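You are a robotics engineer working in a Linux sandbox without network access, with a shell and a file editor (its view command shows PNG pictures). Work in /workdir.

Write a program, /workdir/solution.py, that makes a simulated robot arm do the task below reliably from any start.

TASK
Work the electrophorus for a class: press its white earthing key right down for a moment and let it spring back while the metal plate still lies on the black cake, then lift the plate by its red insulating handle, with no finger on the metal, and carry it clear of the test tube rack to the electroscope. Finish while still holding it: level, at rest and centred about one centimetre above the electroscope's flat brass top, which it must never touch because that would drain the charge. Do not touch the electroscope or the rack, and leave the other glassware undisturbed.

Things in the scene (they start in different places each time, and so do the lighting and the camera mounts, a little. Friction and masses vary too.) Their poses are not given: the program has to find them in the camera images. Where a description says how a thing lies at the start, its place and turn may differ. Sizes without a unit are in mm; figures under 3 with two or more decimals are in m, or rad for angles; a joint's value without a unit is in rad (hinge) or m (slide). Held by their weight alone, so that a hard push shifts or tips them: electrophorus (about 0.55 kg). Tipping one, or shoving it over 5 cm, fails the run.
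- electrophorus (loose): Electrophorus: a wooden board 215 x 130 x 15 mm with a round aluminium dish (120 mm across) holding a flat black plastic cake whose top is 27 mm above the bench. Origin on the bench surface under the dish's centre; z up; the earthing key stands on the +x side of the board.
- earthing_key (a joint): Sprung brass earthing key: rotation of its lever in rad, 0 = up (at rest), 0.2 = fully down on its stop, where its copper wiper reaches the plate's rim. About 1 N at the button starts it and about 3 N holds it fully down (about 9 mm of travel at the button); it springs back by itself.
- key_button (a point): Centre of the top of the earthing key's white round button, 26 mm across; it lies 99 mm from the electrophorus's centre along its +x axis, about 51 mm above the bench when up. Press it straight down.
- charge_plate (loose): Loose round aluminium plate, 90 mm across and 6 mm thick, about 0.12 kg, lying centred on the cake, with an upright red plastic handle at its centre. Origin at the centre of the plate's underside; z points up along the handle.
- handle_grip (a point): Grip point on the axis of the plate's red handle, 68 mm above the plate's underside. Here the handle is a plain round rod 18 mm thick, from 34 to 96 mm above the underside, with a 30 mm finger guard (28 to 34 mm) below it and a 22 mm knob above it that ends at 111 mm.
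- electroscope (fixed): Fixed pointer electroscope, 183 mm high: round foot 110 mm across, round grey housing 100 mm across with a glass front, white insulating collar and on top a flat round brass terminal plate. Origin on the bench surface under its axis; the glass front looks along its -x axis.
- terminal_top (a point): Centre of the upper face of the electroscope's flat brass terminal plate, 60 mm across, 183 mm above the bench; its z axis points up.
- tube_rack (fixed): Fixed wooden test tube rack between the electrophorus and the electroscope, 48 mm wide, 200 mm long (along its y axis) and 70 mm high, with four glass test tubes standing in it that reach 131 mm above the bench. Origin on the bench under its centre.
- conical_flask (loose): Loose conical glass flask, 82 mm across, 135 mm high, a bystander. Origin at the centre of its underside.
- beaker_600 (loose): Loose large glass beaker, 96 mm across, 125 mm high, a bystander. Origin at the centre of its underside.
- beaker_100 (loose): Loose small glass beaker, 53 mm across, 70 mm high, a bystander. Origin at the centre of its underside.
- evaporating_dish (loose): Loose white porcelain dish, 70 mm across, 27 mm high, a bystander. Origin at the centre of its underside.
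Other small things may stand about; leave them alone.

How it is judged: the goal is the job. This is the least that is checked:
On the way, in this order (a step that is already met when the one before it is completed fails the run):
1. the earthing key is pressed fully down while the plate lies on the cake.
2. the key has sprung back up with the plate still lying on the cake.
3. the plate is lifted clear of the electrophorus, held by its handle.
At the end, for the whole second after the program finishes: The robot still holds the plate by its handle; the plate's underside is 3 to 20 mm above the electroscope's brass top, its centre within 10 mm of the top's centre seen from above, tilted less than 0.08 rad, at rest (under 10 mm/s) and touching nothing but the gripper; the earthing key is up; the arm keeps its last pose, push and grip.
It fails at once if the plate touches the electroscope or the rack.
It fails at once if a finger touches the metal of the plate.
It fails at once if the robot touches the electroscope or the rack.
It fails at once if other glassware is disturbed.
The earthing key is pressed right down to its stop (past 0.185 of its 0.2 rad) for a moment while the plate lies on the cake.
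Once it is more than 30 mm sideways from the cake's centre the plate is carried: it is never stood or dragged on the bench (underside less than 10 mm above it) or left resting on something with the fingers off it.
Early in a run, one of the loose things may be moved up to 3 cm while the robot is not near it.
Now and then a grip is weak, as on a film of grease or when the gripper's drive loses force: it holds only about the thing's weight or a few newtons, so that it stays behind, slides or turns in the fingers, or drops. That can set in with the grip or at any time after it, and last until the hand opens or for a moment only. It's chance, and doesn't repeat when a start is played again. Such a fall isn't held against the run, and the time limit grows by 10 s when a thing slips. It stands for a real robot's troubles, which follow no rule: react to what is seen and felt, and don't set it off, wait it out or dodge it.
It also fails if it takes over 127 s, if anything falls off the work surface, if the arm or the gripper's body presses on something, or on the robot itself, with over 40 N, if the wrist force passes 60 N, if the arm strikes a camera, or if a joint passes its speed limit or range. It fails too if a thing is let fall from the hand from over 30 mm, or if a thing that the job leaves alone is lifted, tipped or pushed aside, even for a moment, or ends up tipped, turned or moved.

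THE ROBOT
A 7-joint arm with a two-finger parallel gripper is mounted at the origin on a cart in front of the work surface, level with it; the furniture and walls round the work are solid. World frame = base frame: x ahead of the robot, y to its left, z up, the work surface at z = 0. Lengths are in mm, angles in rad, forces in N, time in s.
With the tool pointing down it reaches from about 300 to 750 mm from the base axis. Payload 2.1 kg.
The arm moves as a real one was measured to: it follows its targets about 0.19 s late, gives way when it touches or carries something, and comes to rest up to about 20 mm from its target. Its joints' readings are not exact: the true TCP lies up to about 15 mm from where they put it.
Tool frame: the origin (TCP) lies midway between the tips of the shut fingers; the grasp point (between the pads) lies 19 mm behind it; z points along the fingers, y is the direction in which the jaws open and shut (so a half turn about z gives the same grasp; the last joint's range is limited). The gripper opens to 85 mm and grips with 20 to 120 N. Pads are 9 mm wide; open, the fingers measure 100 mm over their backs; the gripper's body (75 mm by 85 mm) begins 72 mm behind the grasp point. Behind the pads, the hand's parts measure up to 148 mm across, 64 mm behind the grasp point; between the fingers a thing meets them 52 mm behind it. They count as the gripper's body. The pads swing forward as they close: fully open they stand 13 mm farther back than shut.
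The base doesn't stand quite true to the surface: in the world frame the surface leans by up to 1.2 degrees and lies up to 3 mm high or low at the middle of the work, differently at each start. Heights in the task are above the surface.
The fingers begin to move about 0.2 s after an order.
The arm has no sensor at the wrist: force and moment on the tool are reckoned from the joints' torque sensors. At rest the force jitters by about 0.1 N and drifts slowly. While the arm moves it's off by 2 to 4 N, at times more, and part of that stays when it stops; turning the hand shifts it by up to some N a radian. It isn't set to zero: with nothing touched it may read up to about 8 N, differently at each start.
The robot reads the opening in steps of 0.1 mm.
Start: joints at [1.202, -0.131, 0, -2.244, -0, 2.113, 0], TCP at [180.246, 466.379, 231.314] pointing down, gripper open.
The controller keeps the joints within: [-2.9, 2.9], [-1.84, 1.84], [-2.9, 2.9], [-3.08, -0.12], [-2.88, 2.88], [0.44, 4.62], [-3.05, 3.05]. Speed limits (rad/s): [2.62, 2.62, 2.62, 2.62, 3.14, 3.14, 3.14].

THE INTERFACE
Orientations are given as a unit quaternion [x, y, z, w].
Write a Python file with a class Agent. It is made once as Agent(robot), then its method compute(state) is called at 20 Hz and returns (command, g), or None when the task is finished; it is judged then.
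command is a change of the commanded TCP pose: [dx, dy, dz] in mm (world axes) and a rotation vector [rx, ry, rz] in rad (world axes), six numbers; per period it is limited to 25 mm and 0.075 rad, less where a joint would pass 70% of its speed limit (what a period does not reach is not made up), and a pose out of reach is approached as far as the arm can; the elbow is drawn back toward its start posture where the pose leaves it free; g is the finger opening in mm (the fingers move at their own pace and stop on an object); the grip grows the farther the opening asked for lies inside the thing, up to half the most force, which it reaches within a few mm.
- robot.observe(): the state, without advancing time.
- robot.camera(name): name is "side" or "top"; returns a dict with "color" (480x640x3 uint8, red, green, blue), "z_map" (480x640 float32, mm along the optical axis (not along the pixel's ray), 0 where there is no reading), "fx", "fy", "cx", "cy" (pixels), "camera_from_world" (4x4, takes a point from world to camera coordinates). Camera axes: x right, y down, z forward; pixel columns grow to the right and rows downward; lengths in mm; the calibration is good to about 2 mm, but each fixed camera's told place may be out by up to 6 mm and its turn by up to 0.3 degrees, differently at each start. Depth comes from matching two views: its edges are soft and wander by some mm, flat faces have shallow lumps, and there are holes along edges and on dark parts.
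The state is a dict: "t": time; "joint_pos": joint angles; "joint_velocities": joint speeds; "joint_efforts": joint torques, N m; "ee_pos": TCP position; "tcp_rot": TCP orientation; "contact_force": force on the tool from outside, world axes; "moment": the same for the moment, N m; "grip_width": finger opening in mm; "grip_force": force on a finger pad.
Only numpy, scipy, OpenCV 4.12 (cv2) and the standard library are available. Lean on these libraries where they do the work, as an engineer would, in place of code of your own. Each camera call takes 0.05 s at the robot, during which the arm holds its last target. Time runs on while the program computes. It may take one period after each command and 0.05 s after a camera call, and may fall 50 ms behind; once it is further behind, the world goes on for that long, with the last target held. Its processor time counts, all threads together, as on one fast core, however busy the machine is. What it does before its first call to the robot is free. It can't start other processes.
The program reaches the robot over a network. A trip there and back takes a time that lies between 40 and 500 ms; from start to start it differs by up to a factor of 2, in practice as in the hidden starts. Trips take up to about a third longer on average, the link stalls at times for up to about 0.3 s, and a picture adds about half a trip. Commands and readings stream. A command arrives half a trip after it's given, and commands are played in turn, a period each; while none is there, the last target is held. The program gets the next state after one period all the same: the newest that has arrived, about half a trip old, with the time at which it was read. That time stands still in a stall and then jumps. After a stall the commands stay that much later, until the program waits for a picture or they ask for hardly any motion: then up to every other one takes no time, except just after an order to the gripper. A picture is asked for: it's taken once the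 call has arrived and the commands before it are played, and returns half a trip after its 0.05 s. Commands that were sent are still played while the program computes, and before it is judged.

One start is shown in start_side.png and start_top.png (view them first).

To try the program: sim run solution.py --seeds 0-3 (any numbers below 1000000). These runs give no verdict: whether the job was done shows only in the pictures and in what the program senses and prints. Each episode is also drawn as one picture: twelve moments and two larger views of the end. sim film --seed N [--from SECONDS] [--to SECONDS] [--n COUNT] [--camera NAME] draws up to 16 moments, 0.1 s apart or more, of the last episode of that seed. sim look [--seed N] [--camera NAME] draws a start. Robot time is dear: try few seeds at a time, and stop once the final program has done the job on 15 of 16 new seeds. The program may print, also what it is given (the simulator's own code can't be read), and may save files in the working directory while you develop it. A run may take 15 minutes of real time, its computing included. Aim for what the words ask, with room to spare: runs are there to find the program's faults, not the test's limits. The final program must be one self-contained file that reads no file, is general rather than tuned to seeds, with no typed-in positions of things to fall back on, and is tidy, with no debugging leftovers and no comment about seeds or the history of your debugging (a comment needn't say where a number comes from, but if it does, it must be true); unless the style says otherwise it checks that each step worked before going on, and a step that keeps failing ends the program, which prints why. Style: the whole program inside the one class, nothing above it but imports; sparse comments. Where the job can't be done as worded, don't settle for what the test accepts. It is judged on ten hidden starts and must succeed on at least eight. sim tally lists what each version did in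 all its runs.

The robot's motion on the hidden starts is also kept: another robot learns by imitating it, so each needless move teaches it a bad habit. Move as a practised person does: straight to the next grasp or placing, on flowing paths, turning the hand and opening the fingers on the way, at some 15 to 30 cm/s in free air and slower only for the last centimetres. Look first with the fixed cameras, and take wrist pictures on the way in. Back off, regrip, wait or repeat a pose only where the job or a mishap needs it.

View /workdir/start_side.png

View /workdir/start_top.png

```bash
cd /workdir; ls -la; sim --help; sim run --help; sim look --help; sim film --help; nproc; python3 -V
```

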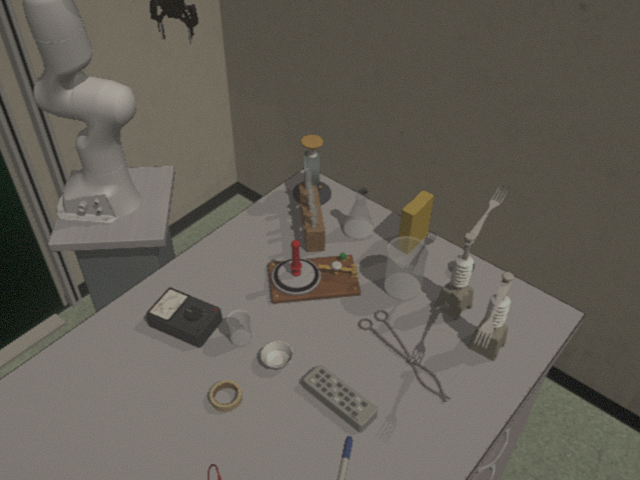

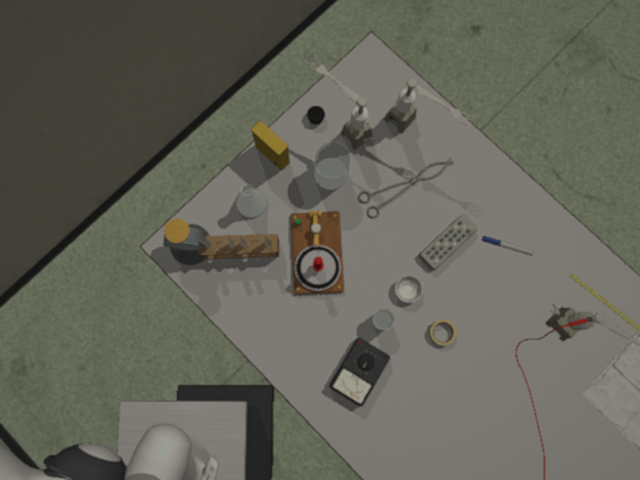

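```text
total 848
drwxr-xr-x  3 agent agent   4096 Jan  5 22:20 .
drwxr-xr-x 23 root  root    4096 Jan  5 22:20 ..
drwxr-xr-x  2 agent agent   4096 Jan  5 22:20 pics
-rw-r--r--  1 agent agent 495367 Jan  1  1970 start_side.png
-rw-r--r--  1 agent agent 360090 Jan  1  1970 start_top.png
usage: sim [-h] {run,look,film,tally} ...

positional arguments:
  {run,look,film,tally}

options:
  -h, --help            show this help message and exit
usage: sim run [-h] [--seeds SEEDS] [--film] program

positional arguments:
  program

options:
  -h, --help     show this help message and exit
  --seeds SEEDS
  --film
usage: sim look [-h] [--seed SEED] [--camera CAMERA]

options:
  -h, --help       show this help message and exit
  --seed SEED
  --camera CAMERA
usage: sim film [-h] [--seed SEED] [--from START] [--to STOP] [--n N]
                [--camera CAMERA]

options:
  -h, --help       show this help message and exit
  --seed SEED
  --from START
  --to STOP
  --n N
  --camera CAMERA
4
Python 3.13.15
```

```bash
cd /workdir; mkdir -p data; cat > grab.py <<'E'
import numpy as np, pickle, os
class Agent:
    def __init__(s, robot): s.r=robot
    def compute(s, st):
        d={'st':st}
        print(st)
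        for k in range(2):
            for n in ('top','side'):
                d[n+str(k)]=s.r.camera(n); print(s.r.observe()['t'])
        h=int(abs(d['top0']['camera_from_world'][0][3])*1000)
        print('saved',h, d['top0']['fx'],np.linalg.inv(d['top0']['camera_from_world'])[:3,3],d['side0']['fx'],np.linalg.inv(d['side0']['camera_from_world'])[:3,3])
        pickle.dump(d,open(f'/workdir/data/g{h}.pkl','wb'))
        return None
E
time sim run grab.py --seeds 0-7; ls data pics; sim tally
```

```text
seed 0: ran (3.7 s)
  peaks (forces smoothed over 0.04 s; joint_speed as a share of its limit): {'wrist_N': 0.04, 'joint_speed': 0.0}
  printed:
    {'t': 0.0, 'joint_pos': array([ 1.20199769e+00, -1.26092585e-01,  4.58228893e-06, -2.24348200e+00,
           -1.96425818e-07,  2.11237134e+00,  4.15471299e-06]), 'joint_velocities': array([-9.78408238e-04, -7.50199474e-05, -5.88863583e-04,  1.43030646e-04,
            6.98603408e-04,  1.67133621e-03,  1.31331395e-05]), 'joint_efforts': array([ 5.14360540e-01, -2.81532706e+01,  3.55265004e-01,  2.36059196e+01,
            9.13293724e-01,  2.21255148e+00, -8.76554068e-03]), 'ee_pos': array([180.07962648, 465.95206643, 228.88685413]), 'tcp_rot': array([ 0.82476848,  0.565465  , -0.00206916,  0.00141909]), 'contact_force': array([ 1.58684025,  1.05064532, -1.6322964 ]), 'moment': array([ 0.13030066, -0.33965242, -0.09218281]), 'grip_force': 0.0, 'grip_width': 85.36200000000001}
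    0.4167
    1.0167
    1.625
    2.2167
    saved 315344 658.9638681489427 [ 238.48958305 -333.13482754 1680.56188856] 642.2408763415161 [  424.03668449 -1408.85724995  1151.19886308]
seed 1: ran (3.75 s)
  peaks (forces smoothed over 0.04 s; joint_speed as a share of its limit): {'wrist_N': 0.05, 'joint_speed': 0.0}
  printed:
    {'t': 0.0, 'joint_pos': array([ 1.20200051e+00, -1.26049261e-01,  5.67456011e-07, -2.24348298e+00,
            8.93049258e-07,  2.11239101e+00, -1.33078076e-06]), 'joint_velocities': array([-8.95203842e-04, -7.00420711e-05,  1.04725262e-03,  7.49922299e-04,
            7.00891581e-04,  4.25964333e-04,  3.13753059e-04]), 'joint_efforts': array([-6.99449867e-02, -2.70996521e+01, -2.33318387e-01,  2.45052124e+01,
            6.65077595e-01,  2.92474817e+00, -1.81869554e-02]), 'ee_pos': array([180.08024857, 465.95284345, 228.86646609]), 'tcp_rot': array([ 0.82476739,  0.56546653, -0.00207973,  0.00142546]), 'contact_force': array([-0.39588747, -2.42705705, -0.45936966]), 'moment': array([-0.09321633,  0.02758256, -0.09706131]), 'grip_force': 0.0, 'grip_width': 85.36200000000001}
    0.4333
    1.0417
    1.6583
    2.2667
    saved 323249 658.9638681489427 [ 265.43251273 -323.28355047 1677.89615745] 642.2408763415161 [  460.8531849  -1389.68510377  1186.14697692]
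seed 2: ran (3.72 s)
  peaks (forces smoothed over 0.04 s; joint_speed as a share of its limit): {'wrist_N': 0.04, 'joint_speed': 0.0}
  printed:
    {'t': 0.0, 'joint_pos': array([ 1.20200427e+00, -1.26100247e-01,  2.34744360e-06, -2.24348414e+00,
           -2.27691598e-06,  2.11237953e+00,  6.22009918e-07]), 'joint_velocities': array([ 6.30047063e-04,  4.14779842e-04,  5.76191987e-04, -9.30391785e-04,
            5.18163382e-04, -1.14963667e-04,  8.67250475e-06]), 'joint_efforts': array([ -0.1742127 , -28.44829541,  -0.29358681,  24.20256699,
             0.56902178,   2.60276372,   0.08306705]), 'ee_pos': array([180.07881338, 465.95488141, 228.89041299]), 'tcp_rot': array([ 0.82476595,  0.56546871, -0.00206308,  0.00141583]), 'contact_force': array([-0.13651806,  0.2471104 , -1.78014213]), 'moment': array([0.05382594, 0.12102174, 0.01003441]), 'grip_force': 0.0, 'grip_width': 85.36200000000001}
    0.4167
    1.025
    1.6333
    2.2333
    saved 311795 658.9638681489427 [ 217.96733937 -356.24993992 1700.17495614] 642.2408763415161 [  442.17601269 -1412.28276551  1162.84966369]
seed 3: ran (3.67 s)
  peaks (forces smoothed over 0.04 s; joint_speed as a share of its limit): {'wrist_N': 0.03, 'joint_speed': 0.0}
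  printed:
    {'t': 0.0, 'joint_pos': array([ 1.20200159e+00, -1.26095780e-01, -8.59156799e-05, -2.24348376e+00,
            4.50186768e-06,  2.11237512e+00,  1.51529815e-06]), 'joint_velocities': array([ 0.00024746,  0.00022325, -0.00019592, -0.00079291, -0.00020343,
           -0.0005519 , -0.0001409 ]), 'joint_efforts': array([  0.7217069 , -26.48277123,   0.63943651,  22.11351351,
             0.75331503,   2.02911636,   0.07088828]), 'ee_pos': array([180.11787168, 465.93804327, 228.88797144]), 'tcp_rot': array([ 0.8247927 ,  0.56542968, -0.00207143,  0.00141118]), 'contact_force': array([0.92928772, 0.9402975 , 1.9306915 ]), 'moment': array([ 0.12387612, -0.10468509, -0.01520076]), 'grip_force': 0.0, 'grip_width': 85.36200000000001}
    0.4083
    1.0
    1.5917
    2.1917
    saved 323369 658.9638681489427 [ 205.59378501 -342.81746731 1688.20565053] 642.2408763415161 [  400.02865201 -1405.2288703   1164.22735167]
seed 4: ran (4.02 s)
  peaks (forces smoothed over 0.04 s; joint_speed as a share of its limit): {'wrist_N': 0.03, 'joint_speed': 0.0}
  printed:
    {'t': 0.0, 'joint_pos': array([ 1.20200111e+00, -1.26047527e-01,  1.58822950e-06, -2.24347787e+00,
            1.38389971e-06,  2.11238933e+00, -4.46032017e-06]), 'joint_velocities': array([-3.02232677e-04, -3.29918085e-04, -5.10955062e-04,  6.02187252e-05,
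            3.50068584e-04, -1.83961421e-04, -2.15601809e-04]), 'joint_efforts': array([ -1.44610684, -27.37063791,  -1.57867466,  24.72245871,
             0.07840406,   3.14816524,  -0.1366137 ]), 'ee_pos': array([180.07995308, 465.95457068, 228.86779157]), 'tcp_rot': array([ 0.82476612,  0.56546838, -0.00207912,  0.00142486]), 'contact_force': array([-3.38339433, -1.14175261, -0.52979749]), 'moment': array([-0.13525099,  0.51385137, -0.19701314]), 'grip_force': 0.0, 'grip_width': 85.36200000000001}
    0.475
    1.15
    1.8333
    2.5083
    saved 300382 658.9638681489427 [ 259.52081187 -321.01164823 1676.19903627] 642.2408763415161 [  444.20831572 -1385.52029025  1192.10327916]
seed 5: ran (3.68 s)
  peaks (forces smoothed over 0.04 s; joint_speed as a share of its limit): {'wrist_N': 0.04, 'joint_speed': 0.0}
  printed:
    {'t': 0.0, 'joint_pos': array([ 1.20200189e+00, -1.26107976e-01,  6.78078029e-07, -2.24349005e+00,
            1.62021497e-06,  2.11237202e+00, -5.25662409e-06]), 'joint_velocities': array([-0.00042796, -0.00104305,  0.00028494, -0.00023456,  0.00036227,
           -0.00131459, -0.0006006 ]), 'joint_efforts': array([ -0.4422692 , -28.02003939,  -0.59006289,  24.15406862,
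             0.76305224,   2.89588795,   0.24927942]), 'ee_pos': array([180.07847956, 465.95075728, 228.89092312]), 'tcp_rot': array([ 0.824766  ,  0.56546863, -0.00206644,  0.00141597]), 'contact_force': array([-0.59125131, -0.93316485, -0.48317946]), 'moment': array([-0.25898792,  0.08111021,  0.16575761]), 'grip_force': 0.0, 'grip_width': 85.36200000000001}
    0.4167
    1.0167
    1.6
    2.2
    saved 313362 658.9638681489427 [ 214.9257805  -355.93400566 1698.91753565] 642.2408763415161 [  452.60157187 -1421.10958717  1150.08483147]
seed 6: ran (4.51 s)
  peaks (forces smoothed over 0.04 s; joint_speed as a share of its limit): {'wrist_N': 0.04, 'joint_speed': 0.0}
  printed:
    {'t': 0.0, 'joint_pos': array([ 1.20199742e+00, -1.26065115e-01,  5.96425732e-07, -2.24348268e+00,
           -3.11485503e-06,  2.11238798e+00, -6.77232564e-07]), 'joint_velocities': array([ 2.38221400e-05, -1.15623537e-04, -3.20939668e-04,  6.86433806e-04,
            2.18526060e-04, -3.40741689e-04,  2.22726839e-04]), 'joint_efforts': array([ -0.84684053, -26.96860066,  -1.01960893,  22.78189382,
             0.70823244,   2.00636102,   0.29052416]), 'ee_pos': array([180.08277739, 465.95280427, 228.87426298]), 'tcp_rot': array([ 0.82476787,  0.56546586, -0.00207335,  0.00142316]), 'contact_force': array([0.27706717, 2.03266835, 0.06098388]), 'moment': array([ 0.29527997, -0.04500952,  0.21814922]), 'grip_force': 0.0, 'grip_width': 85.36200000000001}
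    0.55
    1.3583
    2.1583
    2.9583
    saved 351901 658.9638681489427 [ 246.36326504 -351.37847957 1707.47050244] 642.2408763415161 [  443.38078632 -1405.15823705  1184.84446935]
seed 7: ran (4.18 s)
  peaks (forces smoothed over 0.04 s; joint_speed as a share of its limit): {'wrist_N': 0.05, 'joint_speed': 0.0}
  printed:
    {'t': 0.0, 'joint_pos': array([ 1.20199845e+00, -1.26111951e-01, -1.39322242e-05, -2.24349262e+00,
            1.25547918e-06,  2.11237145e+00, -8.49338160e-07]), 'joint_velocities': array([ 4.96385588e-05,  2.95317350e-04,  1.21261906e-03, -5.84507767e-04,
            6.28532145e-04,  2.77741599e-04, -5.93139402e-04]), 'joint_efforts': array([  0.59212557, -27.74693565,   0.43729761,  23.81796781,
             0.82144827,   2.69147187,   0.07905051]), 'ee_pos': array([180.08642217, 465.94676614, 228.89168203]), 'tcp_rot': array([ 0.82477226,  0.5654595 , -0.00206654,  0.00141509]), 'contact_force': array([ 0.55231539, -1.30861767, -0.09290077]), 'moment': array([-0.16021226, -0.0627871 ,  0.00476142]), 'grip_force': 0.0, 'grip_width': 85.36200000000001}
    0.4917
    1.2167
    1.9417
    2.65
    saved 345220 658.9638681489427 [ 223.36148195 -343.30065322 1668.4427722 ] 642.2408763415161 [  414.69377441 -1433.60526979  1137.17298406]
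8 run
data:
g300382.pkl
g311795.pkl
g313362.pkl
g315344.pkl
g323249.pkl
g323369.pkl
g345220.pkl
g351901.pkl

pics:
version 1, grab.py: 8 runs, on seeds 0-7; peak wrist force 0 N, highest fall 0 mm, largest shift of a thing to be left alone 0 mm
The program as it stands hasn't run.

real	0m36.654s
user	0m0.039s
sys	0m0.020s
```

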